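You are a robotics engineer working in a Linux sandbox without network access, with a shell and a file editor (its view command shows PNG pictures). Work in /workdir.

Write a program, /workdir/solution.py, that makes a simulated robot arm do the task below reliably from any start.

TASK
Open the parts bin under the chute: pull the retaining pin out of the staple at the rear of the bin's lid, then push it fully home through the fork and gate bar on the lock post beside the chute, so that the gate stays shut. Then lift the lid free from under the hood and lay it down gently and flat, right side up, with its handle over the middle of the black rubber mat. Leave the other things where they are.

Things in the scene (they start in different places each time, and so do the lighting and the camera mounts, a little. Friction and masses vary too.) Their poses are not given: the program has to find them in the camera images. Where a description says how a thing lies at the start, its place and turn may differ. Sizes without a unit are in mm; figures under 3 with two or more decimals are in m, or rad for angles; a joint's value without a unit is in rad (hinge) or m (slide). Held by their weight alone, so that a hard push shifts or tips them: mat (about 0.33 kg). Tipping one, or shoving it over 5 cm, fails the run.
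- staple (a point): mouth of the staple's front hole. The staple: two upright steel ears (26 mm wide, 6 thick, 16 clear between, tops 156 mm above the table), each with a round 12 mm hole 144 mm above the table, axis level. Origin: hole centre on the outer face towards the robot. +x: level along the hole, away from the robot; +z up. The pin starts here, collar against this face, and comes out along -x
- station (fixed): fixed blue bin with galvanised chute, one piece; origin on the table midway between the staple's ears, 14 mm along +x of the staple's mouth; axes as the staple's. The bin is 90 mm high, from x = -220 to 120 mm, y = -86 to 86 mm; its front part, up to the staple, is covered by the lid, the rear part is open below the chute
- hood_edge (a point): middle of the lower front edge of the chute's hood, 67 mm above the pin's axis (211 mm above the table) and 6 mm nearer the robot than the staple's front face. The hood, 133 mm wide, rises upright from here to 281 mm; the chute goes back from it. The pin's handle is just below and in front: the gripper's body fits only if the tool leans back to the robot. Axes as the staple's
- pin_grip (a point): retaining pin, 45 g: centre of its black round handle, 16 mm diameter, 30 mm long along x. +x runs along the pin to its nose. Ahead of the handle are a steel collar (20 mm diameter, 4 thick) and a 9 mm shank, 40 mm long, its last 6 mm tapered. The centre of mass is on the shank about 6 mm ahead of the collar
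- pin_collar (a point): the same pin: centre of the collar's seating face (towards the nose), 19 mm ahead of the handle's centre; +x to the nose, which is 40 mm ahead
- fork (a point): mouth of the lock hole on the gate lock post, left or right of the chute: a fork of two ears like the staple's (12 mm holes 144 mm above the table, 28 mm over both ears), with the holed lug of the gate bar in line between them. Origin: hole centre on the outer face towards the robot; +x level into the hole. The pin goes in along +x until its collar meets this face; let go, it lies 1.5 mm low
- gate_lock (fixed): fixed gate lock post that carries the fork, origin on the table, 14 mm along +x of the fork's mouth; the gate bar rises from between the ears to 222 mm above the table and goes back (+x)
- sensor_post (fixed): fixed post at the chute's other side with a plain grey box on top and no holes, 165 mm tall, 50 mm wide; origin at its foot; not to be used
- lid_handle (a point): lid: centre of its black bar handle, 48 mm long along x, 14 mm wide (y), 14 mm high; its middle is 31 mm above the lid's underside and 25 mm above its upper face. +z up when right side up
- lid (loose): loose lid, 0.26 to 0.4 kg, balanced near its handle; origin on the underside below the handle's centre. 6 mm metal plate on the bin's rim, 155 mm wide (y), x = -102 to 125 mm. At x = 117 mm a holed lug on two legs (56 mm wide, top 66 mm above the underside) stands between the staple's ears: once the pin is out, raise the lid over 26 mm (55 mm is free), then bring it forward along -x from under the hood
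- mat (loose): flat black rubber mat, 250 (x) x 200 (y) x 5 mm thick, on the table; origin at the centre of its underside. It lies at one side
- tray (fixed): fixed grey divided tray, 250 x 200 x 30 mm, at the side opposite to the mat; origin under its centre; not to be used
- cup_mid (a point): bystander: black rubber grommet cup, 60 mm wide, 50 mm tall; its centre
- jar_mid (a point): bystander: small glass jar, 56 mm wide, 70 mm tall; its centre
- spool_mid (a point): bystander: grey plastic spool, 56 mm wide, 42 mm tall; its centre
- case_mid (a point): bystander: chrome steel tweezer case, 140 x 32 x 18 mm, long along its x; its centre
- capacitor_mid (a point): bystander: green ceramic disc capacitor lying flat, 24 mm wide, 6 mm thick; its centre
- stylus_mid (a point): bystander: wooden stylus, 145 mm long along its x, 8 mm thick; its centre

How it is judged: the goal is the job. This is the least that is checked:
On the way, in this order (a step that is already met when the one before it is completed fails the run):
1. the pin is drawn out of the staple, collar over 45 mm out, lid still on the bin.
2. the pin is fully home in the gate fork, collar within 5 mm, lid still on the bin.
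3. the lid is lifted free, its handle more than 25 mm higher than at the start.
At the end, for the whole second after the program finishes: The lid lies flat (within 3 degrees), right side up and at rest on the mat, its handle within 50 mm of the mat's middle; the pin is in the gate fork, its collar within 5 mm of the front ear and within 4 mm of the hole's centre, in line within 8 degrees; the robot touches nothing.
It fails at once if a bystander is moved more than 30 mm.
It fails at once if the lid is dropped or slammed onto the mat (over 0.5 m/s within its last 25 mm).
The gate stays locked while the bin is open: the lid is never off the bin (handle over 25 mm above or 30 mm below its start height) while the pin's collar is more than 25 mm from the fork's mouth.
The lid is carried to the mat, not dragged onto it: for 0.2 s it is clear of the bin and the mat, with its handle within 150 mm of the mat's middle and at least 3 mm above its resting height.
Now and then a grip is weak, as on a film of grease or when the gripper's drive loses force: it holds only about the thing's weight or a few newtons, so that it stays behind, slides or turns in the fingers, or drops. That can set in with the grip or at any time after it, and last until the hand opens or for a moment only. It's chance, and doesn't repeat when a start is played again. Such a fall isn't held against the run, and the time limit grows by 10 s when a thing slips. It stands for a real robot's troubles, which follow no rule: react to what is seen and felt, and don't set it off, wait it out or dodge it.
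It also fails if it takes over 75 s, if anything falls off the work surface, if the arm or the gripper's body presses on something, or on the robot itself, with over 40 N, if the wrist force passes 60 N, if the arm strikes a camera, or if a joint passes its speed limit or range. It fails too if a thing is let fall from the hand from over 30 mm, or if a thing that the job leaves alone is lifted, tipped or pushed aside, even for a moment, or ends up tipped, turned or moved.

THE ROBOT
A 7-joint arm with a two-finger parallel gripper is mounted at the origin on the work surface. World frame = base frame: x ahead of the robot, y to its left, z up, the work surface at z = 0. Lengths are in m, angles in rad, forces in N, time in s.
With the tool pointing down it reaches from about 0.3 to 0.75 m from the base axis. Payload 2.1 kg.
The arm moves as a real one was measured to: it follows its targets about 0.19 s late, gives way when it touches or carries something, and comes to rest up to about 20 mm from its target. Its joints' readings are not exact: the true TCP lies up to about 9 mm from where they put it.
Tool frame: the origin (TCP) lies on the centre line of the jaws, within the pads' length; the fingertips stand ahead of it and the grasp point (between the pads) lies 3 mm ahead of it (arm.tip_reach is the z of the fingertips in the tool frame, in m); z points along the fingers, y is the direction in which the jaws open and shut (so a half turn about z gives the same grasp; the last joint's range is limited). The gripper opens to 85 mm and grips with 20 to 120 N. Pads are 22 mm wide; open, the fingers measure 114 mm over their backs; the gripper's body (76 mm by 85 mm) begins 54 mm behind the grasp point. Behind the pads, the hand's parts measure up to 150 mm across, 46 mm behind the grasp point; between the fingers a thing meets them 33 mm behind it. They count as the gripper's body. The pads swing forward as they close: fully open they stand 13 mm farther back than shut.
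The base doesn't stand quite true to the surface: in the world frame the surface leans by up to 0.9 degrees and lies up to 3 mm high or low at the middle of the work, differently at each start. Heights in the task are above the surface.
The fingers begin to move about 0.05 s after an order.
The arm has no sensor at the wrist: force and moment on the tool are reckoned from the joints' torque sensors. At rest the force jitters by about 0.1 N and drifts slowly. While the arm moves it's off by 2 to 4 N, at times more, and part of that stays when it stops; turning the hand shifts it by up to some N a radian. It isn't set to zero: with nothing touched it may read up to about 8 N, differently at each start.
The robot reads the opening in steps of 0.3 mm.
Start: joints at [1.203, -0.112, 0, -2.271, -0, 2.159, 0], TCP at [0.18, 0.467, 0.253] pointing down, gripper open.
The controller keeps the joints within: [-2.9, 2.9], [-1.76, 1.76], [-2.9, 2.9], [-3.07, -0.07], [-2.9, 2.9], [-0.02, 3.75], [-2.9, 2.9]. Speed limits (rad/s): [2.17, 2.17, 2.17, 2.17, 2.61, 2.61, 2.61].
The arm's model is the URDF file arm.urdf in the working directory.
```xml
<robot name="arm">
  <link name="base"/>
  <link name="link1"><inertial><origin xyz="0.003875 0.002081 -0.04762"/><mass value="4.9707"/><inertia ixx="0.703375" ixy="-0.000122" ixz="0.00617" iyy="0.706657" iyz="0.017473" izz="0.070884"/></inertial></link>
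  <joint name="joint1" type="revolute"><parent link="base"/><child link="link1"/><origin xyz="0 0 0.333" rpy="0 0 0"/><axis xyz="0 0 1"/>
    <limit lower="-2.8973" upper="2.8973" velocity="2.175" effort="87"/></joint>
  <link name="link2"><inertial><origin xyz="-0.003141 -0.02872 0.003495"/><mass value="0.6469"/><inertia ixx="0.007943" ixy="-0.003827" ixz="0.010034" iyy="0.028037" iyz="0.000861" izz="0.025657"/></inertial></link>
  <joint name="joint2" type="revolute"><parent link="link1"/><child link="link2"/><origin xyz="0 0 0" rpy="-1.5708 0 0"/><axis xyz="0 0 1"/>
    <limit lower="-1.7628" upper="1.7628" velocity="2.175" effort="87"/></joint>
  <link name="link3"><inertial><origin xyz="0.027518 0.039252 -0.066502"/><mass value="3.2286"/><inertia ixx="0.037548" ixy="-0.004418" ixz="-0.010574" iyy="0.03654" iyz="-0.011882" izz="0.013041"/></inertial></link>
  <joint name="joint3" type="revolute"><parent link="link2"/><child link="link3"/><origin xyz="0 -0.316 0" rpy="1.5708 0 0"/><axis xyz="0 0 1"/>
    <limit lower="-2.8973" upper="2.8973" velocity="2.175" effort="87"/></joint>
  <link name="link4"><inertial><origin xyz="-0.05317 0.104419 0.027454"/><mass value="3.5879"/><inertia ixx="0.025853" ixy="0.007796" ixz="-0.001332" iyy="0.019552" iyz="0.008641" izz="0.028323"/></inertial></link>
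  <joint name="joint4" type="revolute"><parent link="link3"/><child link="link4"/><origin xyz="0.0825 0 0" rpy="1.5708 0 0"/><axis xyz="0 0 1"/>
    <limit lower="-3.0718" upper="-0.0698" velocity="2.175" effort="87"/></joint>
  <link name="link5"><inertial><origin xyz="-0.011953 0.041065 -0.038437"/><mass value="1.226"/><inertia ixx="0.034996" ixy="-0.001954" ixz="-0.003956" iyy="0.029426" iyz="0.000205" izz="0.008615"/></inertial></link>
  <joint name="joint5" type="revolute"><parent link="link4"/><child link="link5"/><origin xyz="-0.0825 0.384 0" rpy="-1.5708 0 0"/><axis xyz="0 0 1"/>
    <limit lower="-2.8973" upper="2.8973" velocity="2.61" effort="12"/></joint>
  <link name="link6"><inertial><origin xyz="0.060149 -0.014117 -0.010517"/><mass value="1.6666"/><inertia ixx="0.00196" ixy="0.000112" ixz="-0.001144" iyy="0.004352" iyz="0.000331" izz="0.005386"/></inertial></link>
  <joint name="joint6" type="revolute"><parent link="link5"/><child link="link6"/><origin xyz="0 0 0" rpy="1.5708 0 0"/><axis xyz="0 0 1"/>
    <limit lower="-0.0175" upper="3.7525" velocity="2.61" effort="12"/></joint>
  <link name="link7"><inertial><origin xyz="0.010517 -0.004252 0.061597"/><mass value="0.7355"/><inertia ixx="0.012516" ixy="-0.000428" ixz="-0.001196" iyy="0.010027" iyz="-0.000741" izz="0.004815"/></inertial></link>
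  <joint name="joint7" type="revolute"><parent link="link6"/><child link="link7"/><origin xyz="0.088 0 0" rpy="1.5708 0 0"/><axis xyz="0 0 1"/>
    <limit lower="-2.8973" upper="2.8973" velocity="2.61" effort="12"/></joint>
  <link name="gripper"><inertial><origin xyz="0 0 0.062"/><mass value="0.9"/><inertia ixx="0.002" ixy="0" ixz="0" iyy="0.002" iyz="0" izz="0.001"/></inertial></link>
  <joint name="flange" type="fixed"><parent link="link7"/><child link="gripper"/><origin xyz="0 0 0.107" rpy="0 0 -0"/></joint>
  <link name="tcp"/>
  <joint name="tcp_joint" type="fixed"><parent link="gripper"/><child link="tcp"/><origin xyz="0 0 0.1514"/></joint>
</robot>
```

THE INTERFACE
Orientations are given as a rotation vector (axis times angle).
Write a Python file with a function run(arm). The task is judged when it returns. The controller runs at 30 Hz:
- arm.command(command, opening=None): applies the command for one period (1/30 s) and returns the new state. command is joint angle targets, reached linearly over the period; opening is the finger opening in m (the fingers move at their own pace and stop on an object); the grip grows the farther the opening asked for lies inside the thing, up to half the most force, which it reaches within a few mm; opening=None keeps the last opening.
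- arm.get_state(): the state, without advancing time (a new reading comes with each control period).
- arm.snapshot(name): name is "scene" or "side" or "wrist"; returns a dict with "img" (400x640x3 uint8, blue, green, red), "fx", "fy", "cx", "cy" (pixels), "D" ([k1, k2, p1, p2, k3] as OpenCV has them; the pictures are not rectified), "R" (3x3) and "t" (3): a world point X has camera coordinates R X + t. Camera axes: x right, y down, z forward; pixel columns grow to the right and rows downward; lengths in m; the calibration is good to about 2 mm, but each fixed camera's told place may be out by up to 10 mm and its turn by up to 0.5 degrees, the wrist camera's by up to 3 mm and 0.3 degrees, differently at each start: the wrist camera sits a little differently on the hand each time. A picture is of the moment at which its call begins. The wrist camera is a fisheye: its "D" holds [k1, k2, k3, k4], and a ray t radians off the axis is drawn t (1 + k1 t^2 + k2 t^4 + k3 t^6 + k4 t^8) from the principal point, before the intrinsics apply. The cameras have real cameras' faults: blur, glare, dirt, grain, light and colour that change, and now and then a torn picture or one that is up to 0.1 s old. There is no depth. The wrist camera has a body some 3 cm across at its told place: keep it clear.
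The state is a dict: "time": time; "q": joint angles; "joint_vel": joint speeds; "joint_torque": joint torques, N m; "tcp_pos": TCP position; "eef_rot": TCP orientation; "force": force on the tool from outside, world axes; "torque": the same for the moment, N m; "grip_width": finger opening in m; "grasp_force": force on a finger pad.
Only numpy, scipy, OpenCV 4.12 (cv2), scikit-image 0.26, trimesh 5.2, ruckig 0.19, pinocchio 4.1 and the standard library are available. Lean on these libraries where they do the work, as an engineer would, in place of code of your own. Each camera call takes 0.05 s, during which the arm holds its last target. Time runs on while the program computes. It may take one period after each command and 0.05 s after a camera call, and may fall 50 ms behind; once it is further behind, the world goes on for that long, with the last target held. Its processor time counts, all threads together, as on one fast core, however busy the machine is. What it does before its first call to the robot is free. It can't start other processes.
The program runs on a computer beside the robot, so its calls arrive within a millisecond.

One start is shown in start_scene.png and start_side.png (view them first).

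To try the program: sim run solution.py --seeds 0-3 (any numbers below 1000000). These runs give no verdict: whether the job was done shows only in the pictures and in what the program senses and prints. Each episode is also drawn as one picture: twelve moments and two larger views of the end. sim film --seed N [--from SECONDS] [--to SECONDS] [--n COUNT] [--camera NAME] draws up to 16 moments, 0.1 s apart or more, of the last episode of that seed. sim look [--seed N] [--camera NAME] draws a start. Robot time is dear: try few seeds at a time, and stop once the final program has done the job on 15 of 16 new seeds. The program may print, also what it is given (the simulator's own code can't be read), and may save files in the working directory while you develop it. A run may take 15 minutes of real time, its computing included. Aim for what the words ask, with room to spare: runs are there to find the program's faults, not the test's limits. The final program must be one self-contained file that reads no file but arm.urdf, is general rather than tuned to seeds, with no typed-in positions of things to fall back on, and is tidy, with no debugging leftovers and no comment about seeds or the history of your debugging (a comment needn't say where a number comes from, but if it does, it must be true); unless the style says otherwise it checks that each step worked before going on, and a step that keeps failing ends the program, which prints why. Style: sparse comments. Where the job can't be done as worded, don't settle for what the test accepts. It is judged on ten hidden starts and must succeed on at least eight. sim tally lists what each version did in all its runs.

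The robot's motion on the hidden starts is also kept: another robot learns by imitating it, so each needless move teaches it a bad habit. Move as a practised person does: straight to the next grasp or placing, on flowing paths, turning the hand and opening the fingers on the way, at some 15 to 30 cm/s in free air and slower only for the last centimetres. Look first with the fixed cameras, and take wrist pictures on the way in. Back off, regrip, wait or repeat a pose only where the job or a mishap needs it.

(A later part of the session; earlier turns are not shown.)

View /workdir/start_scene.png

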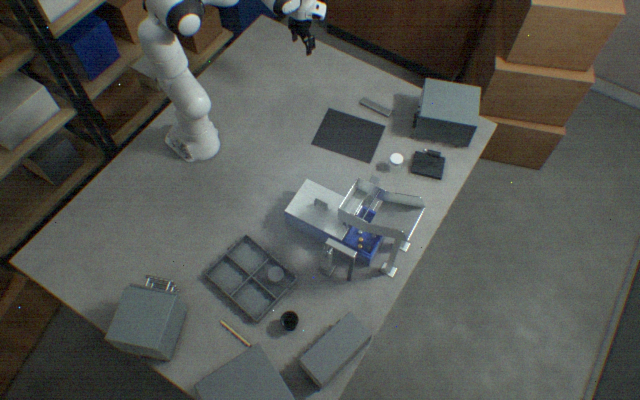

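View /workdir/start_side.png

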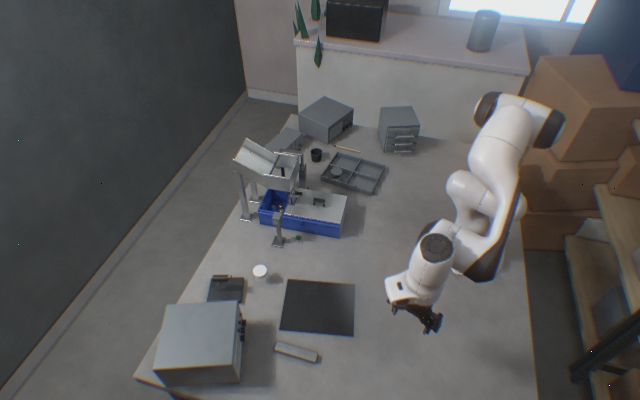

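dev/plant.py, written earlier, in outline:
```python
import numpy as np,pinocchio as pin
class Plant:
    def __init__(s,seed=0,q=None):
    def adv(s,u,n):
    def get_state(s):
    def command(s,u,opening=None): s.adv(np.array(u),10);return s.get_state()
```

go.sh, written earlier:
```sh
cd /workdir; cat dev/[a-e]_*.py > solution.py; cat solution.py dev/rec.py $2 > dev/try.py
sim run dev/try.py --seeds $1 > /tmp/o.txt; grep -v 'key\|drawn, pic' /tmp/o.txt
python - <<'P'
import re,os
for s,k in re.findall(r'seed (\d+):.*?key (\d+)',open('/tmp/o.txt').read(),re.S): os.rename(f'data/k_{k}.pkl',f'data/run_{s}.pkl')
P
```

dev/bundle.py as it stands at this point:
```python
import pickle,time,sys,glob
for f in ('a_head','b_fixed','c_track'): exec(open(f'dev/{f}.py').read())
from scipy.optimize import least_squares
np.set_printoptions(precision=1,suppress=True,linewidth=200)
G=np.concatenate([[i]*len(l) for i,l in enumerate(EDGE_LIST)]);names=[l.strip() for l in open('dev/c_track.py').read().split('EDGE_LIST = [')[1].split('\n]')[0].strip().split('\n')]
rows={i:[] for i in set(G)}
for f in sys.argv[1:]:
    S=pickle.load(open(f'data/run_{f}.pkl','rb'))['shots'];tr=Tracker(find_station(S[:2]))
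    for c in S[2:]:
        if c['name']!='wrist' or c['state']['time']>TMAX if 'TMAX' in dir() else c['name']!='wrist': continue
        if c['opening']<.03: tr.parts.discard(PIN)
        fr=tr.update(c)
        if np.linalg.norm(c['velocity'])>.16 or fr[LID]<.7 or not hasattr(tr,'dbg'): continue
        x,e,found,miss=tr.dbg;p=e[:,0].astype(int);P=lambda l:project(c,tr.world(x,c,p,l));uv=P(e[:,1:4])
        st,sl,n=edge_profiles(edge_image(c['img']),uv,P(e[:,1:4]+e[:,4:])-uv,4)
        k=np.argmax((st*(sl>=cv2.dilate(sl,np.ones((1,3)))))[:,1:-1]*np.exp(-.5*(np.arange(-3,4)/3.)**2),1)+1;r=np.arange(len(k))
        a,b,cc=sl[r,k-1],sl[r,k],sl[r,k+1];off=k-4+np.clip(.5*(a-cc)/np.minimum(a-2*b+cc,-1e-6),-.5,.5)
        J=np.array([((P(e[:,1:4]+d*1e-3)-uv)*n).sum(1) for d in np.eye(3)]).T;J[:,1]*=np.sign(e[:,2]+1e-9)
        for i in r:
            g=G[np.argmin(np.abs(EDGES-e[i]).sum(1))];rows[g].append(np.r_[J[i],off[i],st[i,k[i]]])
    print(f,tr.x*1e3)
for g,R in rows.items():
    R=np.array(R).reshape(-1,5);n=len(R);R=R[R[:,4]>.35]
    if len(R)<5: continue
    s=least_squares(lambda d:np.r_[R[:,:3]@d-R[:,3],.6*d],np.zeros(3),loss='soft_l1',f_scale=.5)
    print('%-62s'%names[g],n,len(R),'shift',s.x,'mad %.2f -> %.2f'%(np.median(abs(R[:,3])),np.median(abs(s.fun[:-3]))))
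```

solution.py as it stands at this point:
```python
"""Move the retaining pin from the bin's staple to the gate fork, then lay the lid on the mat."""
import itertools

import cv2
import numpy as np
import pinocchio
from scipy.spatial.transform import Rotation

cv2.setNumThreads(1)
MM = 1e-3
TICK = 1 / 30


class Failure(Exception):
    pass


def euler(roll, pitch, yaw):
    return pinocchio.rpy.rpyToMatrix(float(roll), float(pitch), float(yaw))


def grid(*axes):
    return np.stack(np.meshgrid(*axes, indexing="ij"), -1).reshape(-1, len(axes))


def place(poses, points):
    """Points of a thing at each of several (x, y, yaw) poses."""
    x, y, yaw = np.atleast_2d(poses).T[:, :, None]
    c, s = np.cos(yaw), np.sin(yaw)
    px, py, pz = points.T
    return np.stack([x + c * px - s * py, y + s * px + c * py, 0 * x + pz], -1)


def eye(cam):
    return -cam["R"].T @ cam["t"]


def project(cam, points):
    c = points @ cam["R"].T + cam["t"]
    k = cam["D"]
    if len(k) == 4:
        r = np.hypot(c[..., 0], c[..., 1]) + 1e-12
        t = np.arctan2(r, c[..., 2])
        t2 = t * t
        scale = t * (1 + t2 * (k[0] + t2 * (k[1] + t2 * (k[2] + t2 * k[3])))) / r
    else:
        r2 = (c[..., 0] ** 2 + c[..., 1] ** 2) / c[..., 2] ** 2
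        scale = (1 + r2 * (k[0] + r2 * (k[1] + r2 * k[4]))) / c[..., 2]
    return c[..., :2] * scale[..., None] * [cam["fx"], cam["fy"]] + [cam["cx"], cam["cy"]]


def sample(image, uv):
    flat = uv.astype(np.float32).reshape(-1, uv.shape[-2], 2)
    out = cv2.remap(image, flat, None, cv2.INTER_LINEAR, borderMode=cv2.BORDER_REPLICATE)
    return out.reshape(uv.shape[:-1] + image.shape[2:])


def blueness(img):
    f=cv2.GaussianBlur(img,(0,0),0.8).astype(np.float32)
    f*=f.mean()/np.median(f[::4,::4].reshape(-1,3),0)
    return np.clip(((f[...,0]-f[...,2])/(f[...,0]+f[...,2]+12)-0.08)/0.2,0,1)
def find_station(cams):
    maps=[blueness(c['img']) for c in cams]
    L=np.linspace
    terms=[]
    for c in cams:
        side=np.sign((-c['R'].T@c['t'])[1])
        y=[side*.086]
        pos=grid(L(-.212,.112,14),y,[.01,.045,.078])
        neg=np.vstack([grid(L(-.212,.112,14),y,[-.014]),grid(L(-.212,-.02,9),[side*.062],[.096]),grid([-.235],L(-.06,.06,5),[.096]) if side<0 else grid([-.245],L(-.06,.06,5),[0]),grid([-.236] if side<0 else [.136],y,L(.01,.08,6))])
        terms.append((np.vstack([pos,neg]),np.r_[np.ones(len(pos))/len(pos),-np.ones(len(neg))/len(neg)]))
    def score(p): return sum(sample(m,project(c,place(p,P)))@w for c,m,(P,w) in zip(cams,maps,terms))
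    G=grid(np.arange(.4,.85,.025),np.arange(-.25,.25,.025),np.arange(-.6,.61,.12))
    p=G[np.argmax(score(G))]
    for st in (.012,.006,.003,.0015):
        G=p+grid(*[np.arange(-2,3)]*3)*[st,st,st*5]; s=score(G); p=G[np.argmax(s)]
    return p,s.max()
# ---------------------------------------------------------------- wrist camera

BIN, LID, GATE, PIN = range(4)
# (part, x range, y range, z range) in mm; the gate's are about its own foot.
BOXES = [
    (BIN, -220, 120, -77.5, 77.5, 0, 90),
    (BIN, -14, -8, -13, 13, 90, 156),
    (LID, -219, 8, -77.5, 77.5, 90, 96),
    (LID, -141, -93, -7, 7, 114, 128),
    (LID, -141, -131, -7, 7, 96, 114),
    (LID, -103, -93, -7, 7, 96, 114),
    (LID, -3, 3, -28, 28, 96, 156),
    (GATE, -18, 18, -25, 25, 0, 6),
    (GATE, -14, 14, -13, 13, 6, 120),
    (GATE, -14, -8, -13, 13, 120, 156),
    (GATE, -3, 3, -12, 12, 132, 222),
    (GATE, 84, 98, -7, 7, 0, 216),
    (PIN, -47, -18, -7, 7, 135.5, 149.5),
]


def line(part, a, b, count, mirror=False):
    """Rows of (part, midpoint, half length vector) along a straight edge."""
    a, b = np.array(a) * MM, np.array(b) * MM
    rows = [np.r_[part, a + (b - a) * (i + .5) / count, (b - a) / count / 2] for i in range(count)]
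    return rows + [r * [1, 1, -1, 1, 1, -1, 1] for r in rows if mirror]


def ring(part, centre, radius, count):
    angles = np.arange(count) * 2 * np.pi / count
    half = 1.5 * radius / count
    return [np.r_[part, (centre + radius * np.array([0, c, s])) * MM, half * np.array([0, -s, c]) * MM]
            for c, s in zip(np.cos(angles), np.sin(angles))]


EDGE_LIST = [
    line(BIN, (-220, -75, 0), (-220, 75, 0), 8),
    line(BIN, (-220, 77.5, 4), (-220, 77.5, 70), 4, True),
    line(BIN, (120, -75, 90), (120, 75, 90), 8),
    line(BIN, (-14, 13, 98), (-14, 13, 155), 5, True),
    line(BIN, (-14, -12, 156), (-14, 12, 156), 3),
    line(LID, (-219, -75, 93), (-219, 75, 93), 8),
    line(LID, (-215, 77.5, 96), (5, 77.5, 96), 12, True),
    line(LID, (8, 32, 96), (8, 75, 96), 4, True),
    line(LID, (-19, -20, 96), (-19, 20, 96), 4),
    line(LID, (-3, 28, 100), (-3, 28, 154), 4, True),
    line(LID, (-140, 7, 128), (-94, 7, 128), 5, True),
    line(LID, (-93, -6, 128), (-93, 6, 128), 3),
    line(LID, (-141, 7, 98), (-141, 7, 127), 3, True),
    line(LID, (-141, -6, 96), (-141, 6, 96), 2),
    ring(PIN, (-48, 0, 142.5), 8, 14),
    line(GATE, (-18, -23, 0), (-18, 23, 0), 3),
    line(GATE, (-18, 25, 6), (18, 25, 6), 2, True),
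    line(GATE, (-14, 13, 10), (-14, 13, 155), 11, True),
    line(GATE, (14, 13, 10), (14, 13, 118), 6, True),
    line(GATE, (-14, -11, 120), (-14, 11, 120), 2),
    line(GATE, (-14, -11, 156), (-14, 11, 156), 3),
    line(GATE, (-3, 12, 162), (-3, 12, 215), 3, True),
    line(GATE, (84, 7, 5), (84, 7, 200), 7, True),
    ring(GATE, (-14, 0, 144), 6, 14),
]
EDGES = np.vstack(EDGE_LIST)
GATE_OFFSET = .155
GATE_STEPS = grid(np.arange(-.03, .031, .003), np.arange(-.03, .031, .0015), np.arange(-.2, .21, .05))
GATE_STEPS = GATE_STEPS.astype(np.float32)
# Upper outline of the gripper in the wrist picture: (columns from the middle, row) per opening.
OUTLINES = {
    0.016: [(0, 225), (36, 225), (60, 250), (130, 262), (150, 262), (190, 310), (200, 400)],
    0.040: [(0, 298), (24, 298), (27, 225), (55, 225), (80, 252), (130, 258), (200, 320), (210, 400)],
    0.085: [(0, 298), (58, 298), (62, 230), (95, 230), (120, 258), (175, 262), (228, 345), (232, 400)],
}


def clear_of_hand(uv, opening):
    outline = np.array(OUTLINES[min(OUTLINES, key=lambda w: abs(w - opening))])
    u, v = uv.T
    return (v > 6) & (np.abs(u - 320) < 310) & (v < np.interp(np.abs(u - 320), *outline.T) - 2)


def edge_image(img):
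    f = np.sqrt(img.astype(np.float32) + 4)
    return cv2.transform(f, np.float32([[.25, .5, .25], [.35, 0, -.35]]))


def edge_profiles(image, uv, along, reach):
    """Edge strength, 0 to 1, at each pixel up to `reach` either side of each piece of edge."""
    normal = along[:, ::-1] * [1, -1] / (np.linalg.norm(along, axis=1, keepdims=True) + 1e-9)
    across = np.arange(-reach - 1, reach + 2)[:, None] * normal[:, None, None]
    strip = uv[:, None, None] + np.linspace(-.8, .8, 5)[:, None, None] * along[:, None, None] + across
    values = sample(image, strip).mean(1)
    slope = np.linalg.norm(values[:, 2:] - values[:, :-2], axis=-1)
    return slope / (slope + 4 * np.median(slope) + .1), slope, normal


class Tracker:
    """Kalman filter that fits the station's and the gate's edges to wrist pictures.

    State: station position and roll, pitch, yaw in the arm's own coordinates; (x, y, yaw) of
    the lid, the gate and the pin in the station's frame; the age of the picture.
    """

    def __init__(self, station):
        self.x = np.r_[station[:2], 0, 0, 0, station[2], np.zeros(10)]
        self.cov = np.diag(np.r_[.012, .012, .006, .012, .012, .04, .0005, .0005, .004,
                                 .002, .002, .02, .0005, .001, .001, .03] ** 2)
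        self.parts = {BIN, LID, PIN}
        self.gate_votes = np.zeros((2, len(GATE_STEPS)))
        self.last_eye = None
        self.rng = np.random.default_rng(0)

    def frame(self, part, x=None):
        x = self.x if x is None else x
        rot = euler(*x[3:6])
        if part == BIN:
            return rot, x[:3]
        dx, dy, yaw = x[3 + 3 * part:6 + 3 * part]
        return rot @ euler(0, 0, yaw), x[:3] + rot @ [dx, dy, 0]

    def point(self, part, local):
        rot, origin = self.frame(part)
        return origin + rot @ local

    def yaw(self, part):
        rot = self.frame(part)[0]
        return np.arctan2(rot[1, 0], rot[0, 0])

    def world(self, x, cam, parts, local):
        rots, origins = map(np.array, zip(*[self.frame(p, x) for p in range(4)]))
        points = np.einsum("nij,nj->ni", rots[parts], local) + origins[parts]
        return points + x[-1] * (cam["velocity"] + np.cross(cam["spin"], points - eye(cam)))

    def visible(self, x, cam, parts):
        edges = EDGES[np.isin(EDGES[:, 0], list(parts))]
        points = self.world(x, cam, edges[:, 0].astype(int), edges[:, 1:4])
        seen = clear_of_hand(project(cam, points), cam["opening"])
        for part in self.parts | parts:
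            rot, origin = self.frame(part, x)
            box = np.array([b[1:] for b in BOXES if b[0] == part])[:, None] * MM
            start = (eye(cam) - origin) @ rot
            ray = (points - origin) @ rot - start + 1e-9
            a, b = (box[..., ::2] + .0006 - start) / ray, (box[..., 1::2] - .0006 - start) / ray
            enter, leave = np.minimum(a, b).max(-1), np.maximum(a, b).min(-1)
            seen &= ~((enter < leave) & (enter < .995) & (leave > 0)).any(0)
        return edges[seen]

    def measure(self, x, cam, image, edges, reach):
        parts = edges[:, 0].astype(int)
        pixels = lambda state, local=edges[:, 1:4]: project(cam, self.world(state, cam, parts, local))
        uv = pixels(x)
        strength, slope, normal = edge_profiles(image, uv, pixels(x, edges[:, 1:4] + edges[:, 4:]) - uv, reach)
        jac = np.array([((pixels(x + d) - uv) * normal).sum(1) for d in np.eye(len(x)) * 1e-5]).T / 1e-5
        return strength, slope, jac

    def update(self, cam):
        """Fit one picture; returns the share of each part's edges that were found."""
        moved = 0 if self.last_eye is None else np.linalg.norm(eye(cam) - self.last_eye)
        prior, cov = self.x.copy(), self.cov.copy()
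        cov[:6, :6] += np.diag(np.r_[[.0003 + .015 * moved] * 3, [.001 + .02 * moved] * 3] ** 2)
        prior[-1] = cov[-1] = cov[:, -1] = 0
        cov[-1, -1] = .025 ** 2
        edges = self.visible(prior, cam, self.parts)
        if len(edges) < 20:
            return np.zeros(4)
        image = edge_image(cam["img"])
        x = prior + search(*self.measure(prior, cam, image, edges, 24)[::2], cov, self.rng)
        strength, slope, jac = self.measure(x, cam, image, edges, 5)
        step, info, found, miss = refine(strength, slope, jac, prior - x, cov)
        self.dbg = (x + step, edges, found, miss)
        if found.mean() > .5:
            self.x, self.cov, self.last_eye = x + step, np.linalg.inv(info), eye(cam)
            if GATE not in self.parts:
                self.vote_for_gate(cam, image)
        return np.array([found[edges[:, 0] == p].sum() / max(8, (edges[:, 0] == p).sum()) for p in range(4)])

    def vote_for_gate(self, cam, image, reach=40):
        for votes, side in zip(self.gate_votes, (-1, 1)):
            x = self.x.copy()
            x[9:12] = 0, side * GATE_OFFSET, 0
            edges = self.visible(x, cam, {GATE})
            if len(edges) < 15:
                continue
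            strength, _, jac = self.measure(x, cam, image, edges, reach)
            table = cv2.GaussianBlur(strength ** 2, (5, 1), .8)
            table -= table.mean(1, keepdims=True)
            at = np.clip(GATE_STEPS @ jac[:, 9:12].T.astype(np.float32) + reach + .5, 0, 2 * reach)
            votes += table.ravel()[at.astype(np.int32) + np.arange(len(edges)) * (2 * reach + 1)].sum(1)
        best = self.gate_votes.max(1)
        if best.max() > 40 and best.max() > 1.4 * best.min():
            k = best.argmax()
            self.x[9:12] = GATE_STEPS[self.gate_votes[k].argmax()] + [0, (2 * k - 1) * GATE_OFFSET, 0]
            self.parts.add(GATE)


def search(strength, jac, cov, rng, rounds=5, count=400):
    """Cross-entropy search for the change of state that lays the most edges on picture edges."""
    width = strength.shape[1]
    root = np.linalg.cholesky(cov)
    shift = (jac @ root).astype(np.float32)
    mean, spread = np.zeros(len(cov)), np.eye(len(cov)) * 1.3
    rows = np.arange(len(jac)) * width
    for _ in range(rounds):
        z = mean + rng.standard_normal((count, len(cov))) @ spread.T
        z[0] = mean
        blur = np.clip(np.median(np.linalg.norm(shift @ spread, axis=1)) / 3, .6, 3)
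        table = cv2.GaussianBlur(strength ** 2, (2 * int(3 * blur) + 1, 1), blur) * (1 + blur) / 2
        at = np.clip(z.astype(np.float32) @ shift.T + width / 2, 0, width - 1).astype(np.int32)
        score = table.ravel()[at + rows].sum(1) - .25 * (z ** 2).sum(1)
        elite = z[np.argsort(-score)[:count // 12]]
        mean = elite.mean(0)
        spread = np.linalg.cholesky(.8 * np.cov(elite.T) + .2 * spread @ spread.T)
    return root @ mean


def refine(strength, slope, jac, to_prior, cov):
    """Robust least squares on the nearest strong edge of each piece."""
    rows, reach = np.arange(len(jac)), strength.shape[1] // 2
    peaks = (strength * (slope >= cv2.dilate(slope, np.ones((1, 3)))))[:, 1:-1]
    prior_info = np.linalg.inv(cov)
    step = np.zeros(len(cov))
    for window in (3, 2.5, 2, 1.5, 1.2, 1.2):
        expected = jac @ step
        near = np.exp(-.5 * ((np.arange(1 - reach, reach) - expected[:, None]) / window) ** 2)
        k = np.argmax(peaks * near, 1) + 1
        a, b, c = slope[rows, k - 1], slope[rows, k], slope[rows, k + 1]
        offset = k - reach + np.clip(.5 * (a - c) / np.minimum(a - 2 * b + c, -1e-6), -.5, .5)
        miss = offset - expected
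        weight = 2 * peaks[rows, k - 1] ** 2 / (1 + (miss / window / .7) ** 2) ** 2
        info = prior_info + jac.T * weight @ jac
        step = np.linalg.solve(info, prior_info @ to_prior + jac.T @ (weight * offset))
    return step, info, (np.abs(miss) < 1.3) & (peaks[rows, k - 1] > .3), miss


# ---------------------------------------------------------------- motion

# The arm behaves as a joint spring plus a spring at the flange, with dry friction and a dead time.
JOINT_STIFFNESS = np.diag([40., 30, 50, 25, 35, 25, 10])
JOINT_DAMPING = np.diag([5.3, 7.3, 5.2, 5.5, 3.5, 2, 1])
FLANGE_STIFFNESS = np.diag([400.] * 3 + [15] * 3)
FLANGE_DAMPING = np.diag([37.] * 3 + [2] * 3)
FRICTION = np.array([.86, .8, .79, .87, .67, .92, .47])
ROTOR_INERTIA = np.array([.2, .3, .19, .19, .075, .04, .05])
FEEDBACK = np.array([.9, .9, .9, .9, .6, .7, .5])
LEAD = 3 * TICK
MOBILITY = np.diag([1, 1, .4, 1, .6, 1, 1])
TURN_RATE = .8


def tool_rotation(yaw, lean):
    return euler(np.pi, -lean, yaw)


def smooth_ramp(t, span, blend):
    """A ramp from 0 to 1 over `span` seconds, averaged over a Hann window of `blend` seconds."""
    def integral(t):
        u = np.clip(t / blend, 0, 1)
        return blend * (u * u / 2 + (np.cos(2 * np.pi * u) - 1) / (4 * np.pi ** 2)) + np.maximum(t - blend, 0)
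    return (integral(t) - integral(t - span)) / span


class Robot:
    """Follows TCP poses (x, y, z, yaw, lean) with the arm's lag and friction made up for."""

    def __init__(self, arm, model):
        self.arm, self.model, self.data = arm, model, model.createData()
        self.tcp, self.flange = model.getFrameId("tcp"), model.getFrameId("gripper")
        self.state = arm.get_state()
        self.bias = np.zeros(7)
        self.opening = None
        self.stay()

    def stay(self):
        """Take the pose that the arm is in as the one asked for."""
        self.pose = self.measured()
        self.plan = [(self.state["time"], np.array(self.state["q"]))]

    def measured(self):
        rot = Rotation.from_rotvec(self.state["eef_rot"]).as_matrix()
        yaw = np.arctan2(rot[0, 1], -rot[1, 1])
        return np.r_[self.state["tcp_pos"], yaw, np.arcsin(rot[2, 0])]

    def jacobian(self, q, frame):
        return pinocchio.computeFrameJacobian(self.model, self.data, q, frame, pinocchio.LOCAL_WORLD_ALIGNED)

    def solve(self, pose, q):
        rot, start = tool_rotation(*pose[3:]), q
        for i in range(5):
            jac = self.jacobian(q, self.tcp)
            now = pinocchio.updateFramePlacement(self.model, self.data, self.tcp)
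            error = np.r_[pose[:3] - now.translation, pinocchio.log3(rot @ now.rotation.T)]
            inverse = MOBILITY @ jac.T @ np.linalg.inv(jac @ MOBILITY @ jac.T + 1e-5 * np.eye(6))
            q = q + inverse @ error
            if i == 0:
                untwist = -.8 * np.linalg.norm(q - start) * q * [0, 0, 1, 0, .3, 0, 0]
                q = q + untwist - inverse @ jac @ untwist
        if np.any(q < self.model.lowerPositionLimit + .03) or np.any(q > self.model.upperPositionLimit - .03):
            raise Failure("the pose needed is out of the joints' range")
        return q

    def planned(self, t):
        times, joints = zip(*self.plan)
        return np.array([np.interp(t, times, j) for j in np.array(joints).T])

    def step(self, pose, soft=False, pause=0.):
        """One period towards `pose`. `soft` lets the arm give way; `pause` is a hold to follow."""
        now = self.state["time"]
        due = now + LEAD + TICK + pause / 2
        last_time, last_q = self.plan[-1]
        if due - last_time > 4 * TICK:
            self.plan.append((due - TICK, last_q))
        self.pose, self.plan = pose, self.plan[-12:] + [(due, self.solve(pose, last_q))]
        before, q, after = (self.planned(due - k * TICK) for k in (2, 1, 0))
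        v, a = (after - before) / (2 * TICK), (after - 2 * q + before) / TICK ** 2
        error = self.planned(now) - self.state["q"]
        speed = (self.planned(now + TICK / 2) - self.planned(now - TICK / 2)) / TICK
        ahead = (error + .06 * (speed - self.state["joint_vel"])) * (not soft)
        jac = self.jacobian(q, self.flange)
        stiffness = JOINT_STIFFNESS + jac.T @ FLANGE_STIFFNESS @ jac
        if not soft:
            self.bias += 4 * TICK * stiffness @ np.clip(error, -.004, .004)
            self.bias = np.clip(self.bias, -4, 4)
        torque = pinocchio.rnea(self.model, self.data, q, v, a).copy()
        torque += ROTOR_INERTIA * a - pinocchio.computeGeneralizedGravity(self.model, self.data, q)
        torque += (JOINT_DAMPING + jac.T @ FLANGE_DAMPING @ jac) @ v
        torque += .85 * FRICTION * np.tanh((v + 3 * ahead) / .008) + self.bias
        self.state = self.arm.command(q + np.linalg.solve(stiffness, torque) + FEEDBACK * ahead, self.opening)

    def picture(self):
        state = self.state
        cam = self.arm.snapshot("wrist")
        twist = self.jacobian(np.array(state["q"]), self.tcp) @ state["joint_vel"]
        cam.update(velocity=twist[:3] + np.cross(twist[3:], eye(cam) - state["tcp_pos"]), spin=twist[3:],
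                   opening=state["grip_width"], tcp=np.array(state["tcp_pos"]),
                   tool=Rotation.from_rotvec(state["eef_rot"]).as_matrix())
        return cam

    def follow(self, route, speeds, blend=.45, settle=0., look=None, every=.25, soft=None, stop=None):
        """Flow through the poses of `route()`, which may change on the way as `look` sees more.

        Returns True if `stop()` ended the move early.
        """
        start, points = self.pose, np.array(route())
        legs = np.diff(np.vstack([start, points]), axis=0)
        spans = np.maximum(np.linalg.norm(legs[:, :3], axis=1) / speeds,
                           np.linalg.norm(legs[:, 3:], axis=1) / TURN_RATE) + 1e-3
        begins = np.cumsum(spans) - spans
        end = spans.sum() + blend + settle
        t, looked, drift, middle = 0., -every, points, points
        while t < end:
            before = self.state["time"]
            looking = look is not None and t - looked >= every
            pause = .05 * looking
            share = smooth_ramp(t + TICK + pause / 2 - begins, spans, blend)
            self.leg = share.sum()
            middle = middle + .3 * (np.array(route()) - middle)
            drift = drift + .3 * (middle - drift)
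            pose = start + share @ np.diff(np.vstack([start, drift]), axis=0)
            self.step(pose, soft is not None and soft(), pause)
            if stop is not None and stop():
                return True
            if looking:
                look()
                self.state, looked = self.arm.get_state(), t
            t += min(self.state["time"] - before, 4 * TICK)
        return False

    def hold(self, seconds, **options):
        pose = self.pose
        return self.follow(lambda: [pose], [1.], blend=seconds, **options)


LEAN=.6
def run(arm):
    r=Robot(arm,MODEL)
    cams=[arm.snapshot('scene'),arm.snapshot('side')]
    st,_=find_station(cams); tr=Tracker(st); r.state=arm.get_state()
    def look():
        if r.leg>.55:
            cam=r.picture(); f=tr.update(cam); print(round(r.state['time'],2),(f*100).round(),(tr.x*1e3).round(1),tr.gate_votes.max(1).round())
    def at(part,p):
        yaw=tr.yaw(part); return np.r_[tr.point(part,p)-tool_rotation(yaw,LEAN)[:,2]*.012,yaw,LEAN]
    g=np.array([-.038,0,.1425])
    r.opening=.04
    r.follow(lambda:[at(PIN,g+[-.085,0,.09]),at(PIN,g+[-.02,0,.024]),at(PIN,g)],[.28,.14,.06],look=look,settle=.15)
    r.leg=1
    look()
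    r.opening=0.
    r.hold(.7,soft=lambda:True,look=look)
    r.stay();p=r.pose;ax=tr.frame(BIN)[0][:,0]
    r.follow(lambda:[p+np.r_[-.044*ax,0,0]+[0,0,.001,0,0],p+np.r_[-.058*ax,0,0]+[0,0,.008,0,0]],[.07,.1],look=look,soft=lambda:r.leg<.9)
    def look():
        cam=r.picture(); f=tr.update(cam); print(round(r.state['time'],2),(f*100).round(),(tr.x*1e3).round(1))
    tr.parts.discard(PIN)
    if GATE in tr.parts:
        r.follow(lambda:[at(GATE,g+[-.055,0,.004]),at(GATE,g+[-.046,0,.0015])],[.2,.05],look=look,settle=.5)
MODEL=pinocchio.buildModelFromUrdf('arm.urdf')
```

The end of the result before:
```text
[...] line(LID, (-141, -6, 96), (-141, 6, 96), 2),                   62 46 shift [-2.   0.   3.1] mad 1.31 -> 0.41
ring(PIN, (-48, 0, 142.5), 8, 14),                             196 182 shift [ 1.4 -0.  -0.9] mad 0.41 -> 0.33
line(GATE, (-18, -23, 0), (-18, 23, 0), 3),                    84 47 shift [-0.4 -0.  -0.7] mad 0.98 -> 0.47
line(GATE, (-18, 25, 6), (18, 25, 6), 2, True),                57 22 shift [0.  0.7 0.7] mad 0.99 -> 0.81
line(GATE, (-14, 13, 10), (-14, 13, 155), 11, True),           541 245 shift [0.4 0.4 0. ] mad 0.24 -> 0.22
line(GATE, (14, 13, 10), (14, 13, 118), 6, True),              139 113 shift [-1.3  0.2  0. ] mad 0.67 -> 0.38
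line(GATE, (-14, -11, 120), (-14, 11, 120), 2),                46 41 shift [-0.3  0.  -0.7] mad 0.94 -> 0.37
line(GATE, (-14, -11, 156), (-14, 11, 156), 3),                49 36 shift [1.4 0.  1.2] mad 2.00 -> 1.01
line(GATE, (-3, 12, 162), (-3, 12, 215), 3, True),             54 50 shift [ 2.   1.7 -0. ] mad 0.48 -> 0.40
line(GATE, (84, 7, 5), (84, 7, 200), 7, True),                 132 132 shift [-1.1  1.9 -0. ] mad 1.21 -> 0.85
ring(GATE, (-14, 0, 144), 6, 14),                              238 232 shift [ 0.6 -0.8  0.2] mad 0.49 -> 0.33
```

```bash
cd /workdir; python - <<'E'
s=open('dev/d_arm.py').read()
a=s.index('def tool_rotation');b=s.index('def smooth_ramp')
s=s[:a]+'''def tool_rotation(pose):
    """Hand that leans by `lean` against a level axis of heading `yaw`, and rolls about that axis
    until it points along the arm's own plane. Joints 3 and 5 then stay still, clear of singularities."""
    x, y, _, yaw, lean = pose
    bearing = np.arctan2(y, x)
    out = np.sin(lean) / np.cos(yaw - bearing) if lean else 0.
    if abs(out) > .9:
        raise Failure("the hand cannot lean that way")
    z = np.array([out * np.cos(bearing), out * np.sin(bearing), -np.sqrt(1 - out ** 2)])
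    jaws = np.cross(z, [np.cos(yaw), np.sin(yaw), 0]) / np.cos(lean)
    return np.column_stack([np.cross(jaws, z), jaws, z])


'''+s[b:]
s=s.replace("MOBILITY = np.diag([1, 1, .4, 1, .6, 1, 1])\n","MOVING = [0, 1, 3, 5, 6]\nPINCH = .012  # poses are those of the point this far ahead of the TCP\n")
a=s.index('    def measured');b=s.index('    def jacobian')
s=s[:a]+'''    def hand(self):
        rot = Rotation.from_rotvec(self.state["eef_rot"]).as_matrix()
        return rot, self.state["tcp_pos"] + PINCH * rot[:, 2]

    def measured(self):
        rot, point = self.hand()
        return np.r_[point, np.arctan2(rot[0, 1], -rot[1, 1]), np.arctan2(rot[2, 0], -rot[2, 2])]

'''+s[b:]
a=s.index('        rot, start = tool_rot');b=s.index('        if np.any(q <')
s=s[:a]+'''        rot, q = tool_rotation(pose), q * np.isin(range(7), MOVING)
        tcp = pose[:3] - PINCH * rot[:, 2]
        for _ in range(4):
            jac = self.jacobian(q, self.tcp)[:, MOVING]
            now = pinocchio.updateFramePlacement(self.model, self.data, self.tcp)
            error = np.r_[tcp - now.translation, pinocchio.log3(rot @ now.rotation.T)]
            q[MOVING] += np.linalg.solve(jac.T @ jac + 1e-6 * np.eye(5), jac.T @ error)
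'''+s[b:]
s=s.replace("ahead = (error + .06 * (speed - self.state[\"joint_vel\"])) * (not soft)","ahead = error + .06 * (speed - self.state[\"joint_vel\"])")
s=s.replace('''opening=state["grip_width"], tcp=np.array(state["tcp_pos"]),
                   tool=Rotation.from_rotvec(state["eef_rot"]).as_matrix())''','''opening=state["grip_width"], hand=self.hand())''')
open('dev/d_arm.py','w').write(s)
s=open('dev/c_track.py').read()
s=s.replace("prior[-1] = cov[-1] = cov[:, -1] = 0","prior[-1] = .012\n        cov[-1] = cov[:, -1] = 0")
s=s.replace("(-19, -20, 96), (-19, 20, 96)","(-20, -20, 96), (-20, 20, 96)")
open('dev/c_track.py','w').write(s)
E
cat > dev/e_job.py <<'E'
LEAN=.6
def run(arm):
    r=Robot(arm,MODEL)
    cams=[arm.snapshot('scene'),arm.snapshot('side')]
    st=find_station(cams); mat=find_mat(cams); tr=Tracker(st); r.state=arm.get_state()
    def look():
        cam=r.picture(); f=tr.update(cam); print(round(r.state['time'],2),(f*100).round(),(tr.x*1e3).round(1),tr.gate_votes.max(1).round())
    def at(part,p,lean=LEAN): return np.r_[tr.point(part,np.array(p)),tr.yaw(part),lean]
    g=np.array([-.038,0,.1425]);r.opening=.04
    r.follow(lambda:[at(PIN,g+[-.095,0,.09]),at(PIN,g+[-.02,0,.024]),at(PIN,g)],[.28,.13,.06],look=lambda:r.leg>.8 and look(),settle=.1)
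    r.opening=0.
    r.hold(.35,soft=lambda:True)
    tr.parts.discard(PIN)
    r.follow(lambda:[at(BIN,g+[-.043,0,.0015]),at(BIN,g+[-.060,0,.008]),at(GATE,g+[-.060,0,.004]),at(GATE,g+[-.046,0,.0015])],[.08,.1,.18,.04],blend=.35,look=look,soft=lambda:r.leg<.9,settle=.1)
    f0=r.state['force'];ax=tr.frame(GATE)[0][:,0]
    print('stopped',r.follow(lambda:[at(GATE,g+[.004,0,.0015])],[.04],blend=.3,settle=.3,look=look,soft=lambda:True,stop=lambda:(f0-r.state['force'])@ax>8),(r.hand()[1]-at(GATE,g)[:3])*1e3)
    r.opening=.04;r.hold(.3,soft=lambda:True)
    h=np.array([-.117,0,.117])
    r.follow(lambda:[at(GATE,g+[-.035,0,.035]),at(LID,h+[0,0,.05],0),at(LID,h,0)],[.12,.22,.09],look=look,settle=.1)
    r.opening=0.
    r.hold(.4,soft=lambda:True)
    z=tr.x[2]-(tr.frame(BIN)[0][:2,2]@(mat[:2]-tr.x[:2]))+.005+.027
    f0=None
    def touch():
        nonlocal f0
        if r.leg<4.1: f0=r.state['force'][2]
        return r.state['force'][2]-f0>6
    m=lambda dz:np.r_[mat[:2],z+dz,mat[2],0]
    print('touch',r.follow(lambda:[at(LID,h+[0,0,.04],0),at(LID,h+[-.09,0,.042],0),m(.1),m(.02),m(-.02)],[.08,.15,.25,.15,.035],stop=touch,look=lambda:r.picture()),r.hand()[1][2]-z)
    r.opening=.04;r.hold(.35,soft=lambda:True);p=r.pose
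    r.follow(lambda:[p+[0,0,.08,0,0]],[.18]);r.picture()
MODEL=pinocchio.buildModelFromUrdf('arm.urdf')
E
cat dev/[a-e]_*.py > solution.py; python - <<'E'
exec(open('solution.py').read())
import sys;sys.path.insert(0,'dev');from plant import Plant
r=Robot(Plant(0),MODEL);print(r.pose);V=[]
def stop(): V.append(r.state['joint_vel'])
r.follow(lambda:[[.55,0,.23,.2,.6],[.6,0,.14,.2,.6],[.6,-.22,.14,.2,.6],[.5,0,.14,.2,0],[.4,0,.16,.2,0],[.33,-.38,.05,.3,0]],[.28,.1,.2,.2,.2,.25],stop=stop);print(np.abs(V).max(0),r.measured(),r.state['q'])
E
bash dev/go.sh 4-5
```

```text
[ 0.17974225  0.46647426  0.23960958  1.20300078 -0.0035    ]
[0.65370467 0.6313674  0.00754455 0.63765991 0.00433754 1.05585795
 0.68748002] [ 3.30100803e-01 -3.79775342e-01  5.00647362e-02  3.00008381e-01
  2.54148150e-04] [-8.55279003e-01  2.53153173e-01  5.48515290e-05 -2.39005176e+00
 -4.78005812e-05  2.64380320e+00 -1.15531118e+00]
seed 4: ran (17.97 s, 0.27 s of it while the program computed)
  peaks (forces smoothed over 0.04 s; joint_speed as a share of its limit): {'wrist_N': 9.12, 'joint_speed': 0.58}
  printed:
    2.16 [75. 44.  0. 25.] [ 645.5   -8.5    0.     0.     0.  -165.     0.     0.     0.     0.     0.     0.     0.     0.     0.     0. ] [0. 0.]
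    2.41 [25. 43.  0.  0.] [ 645.5   -8.5    0.     0.     0.  -165.     0.     0.     0.     0.     0.     0.     0.     0.     0.     0. ] [0. 0.]
    2.66 [73. 93.  0. 79.] [ 664.5  -14.6    5.8   -7.8   -1.8 -154.5    0.    -0.     0.1    0.     0.     0.     0.    -0.    -0.    16. ] [9. 6.]
    2.91 [79. 95.  0. 71.] [ 665.3  -15.8    5.2   -9.2   -5.  -157.1   -0.    -0.    -0.1    0.     0.     0.     0.1   -0.2    0.     7.9] [14. 13.]
    3.16 [92. 92.  0. 71.] [ 664.9  -16.7    5.3  -10.    -8.5 -158.1   -0.1    0.    -0.2    0.     0.     0.     0.2   -0.2    0.     9.1] [19. 24.]
    3.41 [92. 89.  0. 79.] [ 664.7  -16.6    5.3  -10.3  -10.3 -158.    -0.2    0.1   -0.2    0.     0.     0.     0.3   -0.2    0.     8.5] [25. 35.]
    3.66 [92. 85.  0. 79.] [ 664.8  -17.     5.3  -10.5  -11.1 -158.8   -0.3    0.1   -0.2    9.   156.5  -50.     0.4   -0.2    0.    10.8] [32. 46.]
    3.91 [85. 79. 74. 93.] [ 664.9  -17.1    5.   -10.6  -10.7 -158.4   -0.3    0.1   -0.9    9.3  156.7  -29.     0.4   -0.2    0.    14.4] [32. 46.]
    4.53 [25. 91. 77.  0.] [ 664.8  -17.1    4.6  -10.3  -10.5 -158.5   -0.3    0.1   -1.     9.4  156.7  -26.7    0.4   -0.1    0.    10. ] [32. 46.]
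    4.78 [25. 89. 74.  0.] [ 664.9  -17.1    4.7  -10.5  -10.6 -158.9   -0.3    0.1   -1.1    9.3  156.6  -25.6    0.4   -0.1    0.     4.1] [32. 46.]
    5.03 [ 0. 77. 57.  0.] [ 665.1  -16.9    4.9  -11.1  -10.4 -159.2   -0.3    0.1   -1.     9.3  156.7  -26.1    0.4   -0.1    0.    -3.5] [32. 46.]
    5.28 [ 0. 76. 55.  0.] [ 665.3  -16.7    5.1  -11.4   -9.8 -160.    -0.3    0.1   -1.1    9.3  156.7  -25.8    0.4   -0.2    0.    -1.7] [32. 46.]
    5.53 [62. 16. 53.  0.] [ 665.3  -16.7    5.1  -11.4   -9.8 -160.    -0.3    0.1   -1.1    9.3  156.7  -25.8    0.4   -0.2    0.    -1.7] [32. 46.]
    5.78 [100.  54.  22.   0.] [ 665.3  -16.7    5.1  -11.4   -9.8 -160.    -0.3    0.1   -1.1    9.3  156.7  -25.8    0.4   -0.2    0.    -1.7] [32. 46.]
    6.03 [100.  49.   0.   0.] [ 665.3  -16.7    5.1  -11.4   -9.8 -160.    -0.3    0.1   -1.1    9.3  156.7  -25.8    0.4   -0.2    0.    -1.7] [32. 46.]
    6.28 [94. 47. 12.  0.] [ 665.3  -16.7    5.1  -11.4   -9.8 -160.    -0.3    0.1   -1.1    9.3  156.7  -25.8    0.4   -0.2    0.    -1.7] [32. 46.]
    6.53 [62. 94. 56.  0.] [ 664.9  -16.3    5.7  -14.2  -11.1 -158.6   -0.3    0.1   -1.     9.1  156.5  -25.     0.4   -0.1    0.     9.8] [32. 46.]
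    6.78 [38. 96. 53.  0.] [ 665.   -16.5    5.8  -14.8  -12.  -157.9   -0.3    0.1   -1.1    9.   156.3  -24.5    0.4   -0.1    0.     6.8] [32. 46.]
    6.96 [50. 91. 63.  0.] [ 665.   -16.5    5.8  -14.9  -12.5 -157.2   -0.3    0.1   -1.2    8.9  156.1  -24.2    0.5   -0.1    0.    11.5] [32. 46.]
    7.21 [38. 94. 63.  0.] [ 665.   -16.5    5.8  -15.1  -12.9 -156.7   -0.2    0.1   -1.3    8.9  156.   -23.9    0.5   -0.1    0.     7.2] [32. 46.]
    7.46 [38. 94. 52.  0.] [ 665.   -16.6    5.7  -15.2  -13.3 -156.4   -0.2    0.1   -1.3    8.8  156.   -23.7    0.5   -0.1    0.    12. ] [32. 46.]
    7.71 [75. 91. 77.  0.] [ 664.9  -16.8    5.6  -15.4  -13.8 -156.4   -0.2    0.1   -1.2    8.8  156.   -23.5    0.5   -0.1    0.     9.8] [32. 46.]
    7.96 [100.  92.  67.   0.] [ 665.   -16.9    5.7  -14.8  -14.6 -156.3   -0.2    0.1   -1.1    8.7  155.9  -23.1    0.5   -0.1    0.    14.3] [32. 46.]
    8.21 [82. 93. 64.  0.] [ 665.1  -17.     5.9  -14.1  -15.5 -156.4   -0.2    0.1   -1.1    8.6  155.8  -22.7    0.5   -0.1    0.    14.3] [32. 46.]
    stopped True [ 2.6 -0.2  1.5]
    8.76 [92. 94. 64.  0.] [ 665.6  -17.1    6.1  -12.1  -16.  -157.1   -0.3    0.1   -1.     8.4  155.6  -21.7    0.5   -0.1    0.    11.4] [32. 46.]
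    9.01 [92. 94. 66.  0.] [ 665.8  -17.     6.1  -11.1  -16.5 -157.4   -0.3    0.1   -1.     8.3  155.4  -20.9    0.5   -0.1    0.     1.6] [32. 46.]
    9.26 [100.  77.  62.   0.] [ 666.1  -16.8    6.3  -10.1  -16.4 -157.3   -0.3    0.1   -1.     8.3  155.3  -20.6    0.5   -0.1    0.    -2.5] [32. 46.]
    9.51 [60. 59. 29.  0.] [ 666.1  -16.8    6.3  -10.1  -16.4 -157.3   -0.3    0.1   -1.     8.3  155.3  -20.6    0.5   -0.1    0.    -2.5] [32. 46.]
    9.76 [25. 48. 22.  0.] [ 666.1  -16.8    6.3  -10.1  -16.4 -157.3   -0.3    0.1   -1.     8.3  155.3  -20.6    0.5   -0.1    0.    -2.5] [32. 46.]
    10.01 [ 0. 38. 12.  0.] [ 666.1  -16.8    6.3  -10.1  -16.4 -157.3   -0.3    0.1   -1.     8.3  155.3  -20.6    0.5   -0.1    0.    -2.5] [32. 46.]
    10.26 [ 0. 72.  0.  0.] [ 663.2  -16.     7.7  -11.   -16.5 -156.8   -0.3    0.1   -1.     8.3  155.3  -20.6    0.5   -0.1    0.    19.1] [32. 46.]
    10.51 [  0. 100.   0.   0.] [ 662.3  -17.5    6.9   -9.5  -16.1 -157.6   -0.3    0.1   -1.     8.3  155.3  -20.6    0.4   -0.1    0.    13.8] [32. 46.]
    10.76 [ 0. 94.  0.  0.] [ 662.3  -17.4    6.6   -9.6  -15.5 -158.4   -0.3    0.1   -1.     8.3  155.3  -20.6    0.4   -0.1    0.    17.3] [32. 46.]
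    11.01 [ 0. 95.  0.  0.] [ 661.9  -17.3    5.8   -9.7  -15.  -158.9   -0.3    0.1   -1.     8.3  155.4  -20.6    0.4   -0.1    0.    15.2] [32. 46.]
    touch True 0.004943992562685497
seed 5: ran (18.92 s, 0.56 s of it while the program computed)
  peaks (forces smoothed over 0.04 s; joint_speed as a share of its limit): {'wrist_N': 10.34, 'joint_speed': 0.54}
  printed:
    2.31 [56. 33.  0. 71.] [679.    5.5   0.    0.    0.  -17.5   0.    0.    0.    0.    0.    0.    0.    0.    0.    0. ] [0. 0.]
    2.56 [12. 52.  0. 62.] [683.8   5.1   2.2   3.    2.3 -71.   -0.   -0.   -0.4   0.    0.    0.    0.    0.1  -0.   30.3] [7. 3.]
    2.81 [60. 91.  0. 50.] [688.4  -0.7   1.8   8.4  -2.4 -77.2   0.   -0.   -0.7   0.    0.    0.    0.   -0.    0.   19.8] [13.  7.]
    3.06 [71. 95.  0. 71.] [689.5  -2.    2.6   9.5 -10.5 -80.9  -0.   -0.   -0.8   0.    0.    0.    0.1  -0.1   0.   13.4] [21. 13.]
    3.31 [93. 92.  0. 71.] [689.5  -2.2   2.6   9.4 -12.7 -81.2  -0.1  -0.1  -0.8   0.    0.    0.    0.2  -0.1   0.   15.2] [31. 18.]
    3.56 [92. 88.  0. 86.] [ 689.6   -2.3    2.6    9.6  -14.3  -80.9   -0.2   -0.    -0.8    6.  -149.    -0.     0.3   -0.1    0.    15.2] [41. 26.]
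    3.81 [100.  85.  76.  79.] [ 689.6   -2.4    2.5    9.3  -15.9  -80.4   -0.2    0.    -1.3    6.6 -150.1    4.9    0.5   -0.     0.    15.2] [41. 26.]
    4.06 [92. 87. 88. 93.] [ 689.6   -2.5    2.4    8.9  -16.5  -80.7   -0.2   -0.    -1.5    6.8 -150.2    6.2    0.6   -0.     0.    13.9] [41. 26.]
    4.31 [100.  92.  95.  79.] [ 689.8   -2.6    2.     8.6  -16.5  -80.6   -0.2    0.    -1.5    7.  -150.3    6.3    0.6   -0.    -0.     9.1] [41. 26.]
    4.76 [25. 87. 85.  0.] [ 689.7   -2.6    1.9    8.1  -16.4  -80.7   -0.2    0.    -1.6    7.  -150.3    6.3    0.6   -0.    -0.    11.2] [41. 26.]
    5.01 [25. 87. 81.  0.] [ 689.8   -2.6    1.9    8.   -16.4  -80.9   -0.2   -0.    -1.6    7.1 -150.3    6.8    0.6   -0.    -0.     0.6] [41. 26.]
    5.26 [ 0. 83. 72.  0.] [ 689.9   -2.4    2.1    8.3  -16.3  -81.    -0.2   -0.    -1.6    7.  -150.3    6.9    0.6   -0.    -0.    -1.3] [41. 26.]
    5.51 [ 0. 87. 72.  0.] [ 689.7   -2.2    2.     8.5  -15.8  -81.7   -0.2   -0.    -1.6    7.1 -150.3    7.5    0.6   -0.    -0.    30.4] [41. 26.]
    5.76 [75. 56. 58.  0.] [ 689.2   -2.     2.1    8.8  -16.4  -80.2   -0.2   -0.    -1.8    7.1 -150.3    7.3    0.7    0.    -0.     7.2] [41. 26.]
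    6.01 [75. 56. 23.  0.] [ 689.2   -2.     2.1    8.8  -16.4  -80.2   -0.2   -0.    -1.8    7.1 -150.3    7.3    0.7    0.    -0.     7.2] [41. 26.]
    6.26 [64. 67. 21.  0.] [ 688.9   -2.2    2.4    9.1  -17.7  -78.9   -0.2   -0.    -1.8    7.2 -150.3    7.1    0.7    0.    -0.    18. ] [41. 26.]
    6.51 [79. 70. 19.  0.] [ 688.8   -2.5    2.5    9.5  -20.5  -80.    -0.3   -0.    -0.8    7.2 -150.3    7.9    0.6   -0.     0.    19. ] [41. 26.]
    6.76 [50. 89. 53.  0.] [ 688.6   -3.3    1.9    7.7  -18.8  -81.4   -0.3   -0.    -1.     7.3 -150.5    8.6    0.6   -0.     0.    -2.1] [41. 26.]
    7.01 [50. 89. 50.  0.] [ 688.1   -3.5    1.8    6.7  -17.3  -82.8   -0.3   -0.    -1.     7.5 -150.6    9.1    0.6   -0.     0.    13.5] [41. 26.]
    7.16 [50. 94. 60.  0.] [ 688.    -3.7    1.7    6.4  -16.1  -83.5   -0.3   -0.1   -1.1    7.6 -150.7    9.5    0.6   -0.     0.     9.7] [41. 26.]
    7.41 [50. 95. 60.  0.] [ 687.9   -3.7    1.6    6.3  -15.2  -83.9   -0.3   -0.1   -1.1    7.7 -150.8    9.7    0.6   -0.     0.     4.9] [41. 26.]
    7.66 [88. 92. 50.  0.] [ 687.8   -3.8    1.5    6.4  -14.7  -84.3   -0.2   -0.1   -1.2    7.8 -150.8    9.9    0.6   -0.     0.     9.4] [41. 26.]
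    7.91 [100.  90.  55.   0.] [ 687.7   -3.9    1.4    6.3  -14.1  -84.5   -0.2   -0.1   -1.2    7.8 -150.9   10.     0.7   -0.1    0.     7.4] [41. 26.]
    8.16 [100.  88.  57.   0.] [ 687.6   -3.9    1.3    6.2  -13.9  -84.5   -0.2   -0.1   -1.3    7.9 -150.9   10.1    0.7   -0.1    0.    10.2] [41. 26.]
    8.41 [100.  86.  52.   0.] [ 687.6   -4.1    1.2    6.   -13.6  -84.6   -0.2   -0.1   -1.3    7.9 -150.9   10.1    0.7   -0.1    0.     9.2] [41. 26.]
    8.66 [92. 79. 57.  0.] [ 688.    -4.3    1.2    5.8  -13.2  -84.9   -0.2   -0.2   -1.4    7.9 -150.9   10.1    0.7   -0.1    0.     9. ] [41. 26.]
    8.91 [85. 81. 59.  0.] [ 687.9   -4.3    1.1    5.5  -13.5  -85.1   -0.2   -0.2   -1.5    7.9 -151.    10.     0.7   -0.1    0.    12.5] [41. 26.]
    stopped False [ 3.  -0.3  1.2]
    9.36 [85. 88. 73.  0.] [ 687.9   -4.3    1.     5.   -13.4  -85.    -0.2   -0.2   -1.6    8.  -151.    10.1    0.7   -0.1    0.    10.7] [41. 26.]
    9.61 [77. 88. 73.  0.] [ 687.9   -4.3    1.1    4.8  -13.1  -84.9   -0.2   -0.2   -1.7    8.  -151.    10.     0.7   -0.1    0.     8.3] [41. 26.]
    9.86 [100.  70.  63.   0.] [ 688.1   -4.3    1.1    5.2  -12.6  -85.5   -0.2   -0.2   -1.8    8.  -151.     9.9    0.7   -0.1    0.    -1. ] [41. 26.]
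    10.11 [69. 56. 30.  0.] [ 688.1   -4.3    1.1    5.2  -12.6  -85.5   -0.2   -0.2   -1.8    8.  -151.     9.9    0.7   -0.1    0.    -1. ] [41. 26.]
    10.36 [ 0. 39.  5.  0.] [ 688.1   -4.3    1.1    5.2  -12.6  -85.5   -0.2   -0.2   -1.8    8.  -151.     9.9    0.7   -0.1    0.    -1. ] [41. 26.]
    10.61 [ 0. 30.  0.  0.] [ 688.1   -4.3    1.1    5.2  -12.6  -85.5   -0.2   -0.2   -1.8    8.  -151.     9.9    0.7   -0.1    0.    -1. ] [41. 26.]
    10.86 [ 0. 87.  0.  0.] [ 687.1   -5.     2.5    6.2  -12.3  -85.3   -0.2   -0.2   -1.8    8.  -151.     9.9    0.7   -0.1    0.     3. ] [41. 26.]
    11.11 [ 0. 97.  0.  0.] [ 687.    -4.5    2.3    6.2  -12.   -85.3   -0.2   -0.2   -1.8    8.  -151.     9.9    0.7   -0.1    0.     5.1] [41. 26.]
    11.36 [ 0. 88.  0.  0.] [ 687.    -4.3    2.4    6.2  -11.5  -85.4   -0.2   -0.2   -1.8    8.  -151.     9.9    0.7   -0.1    0.     7.8] [41. 26.]
    11.61 [ 0. 98.  0.  0.] [ 687.1   -4.     1.8    6.9  -11.1  -84.2   -0.2   -0.2   -1.8    8.  -151.     9.9    0.7   -0.1    0.    11.9] [41. 26.]
    touch True -0.001375459794674714
2 run
```

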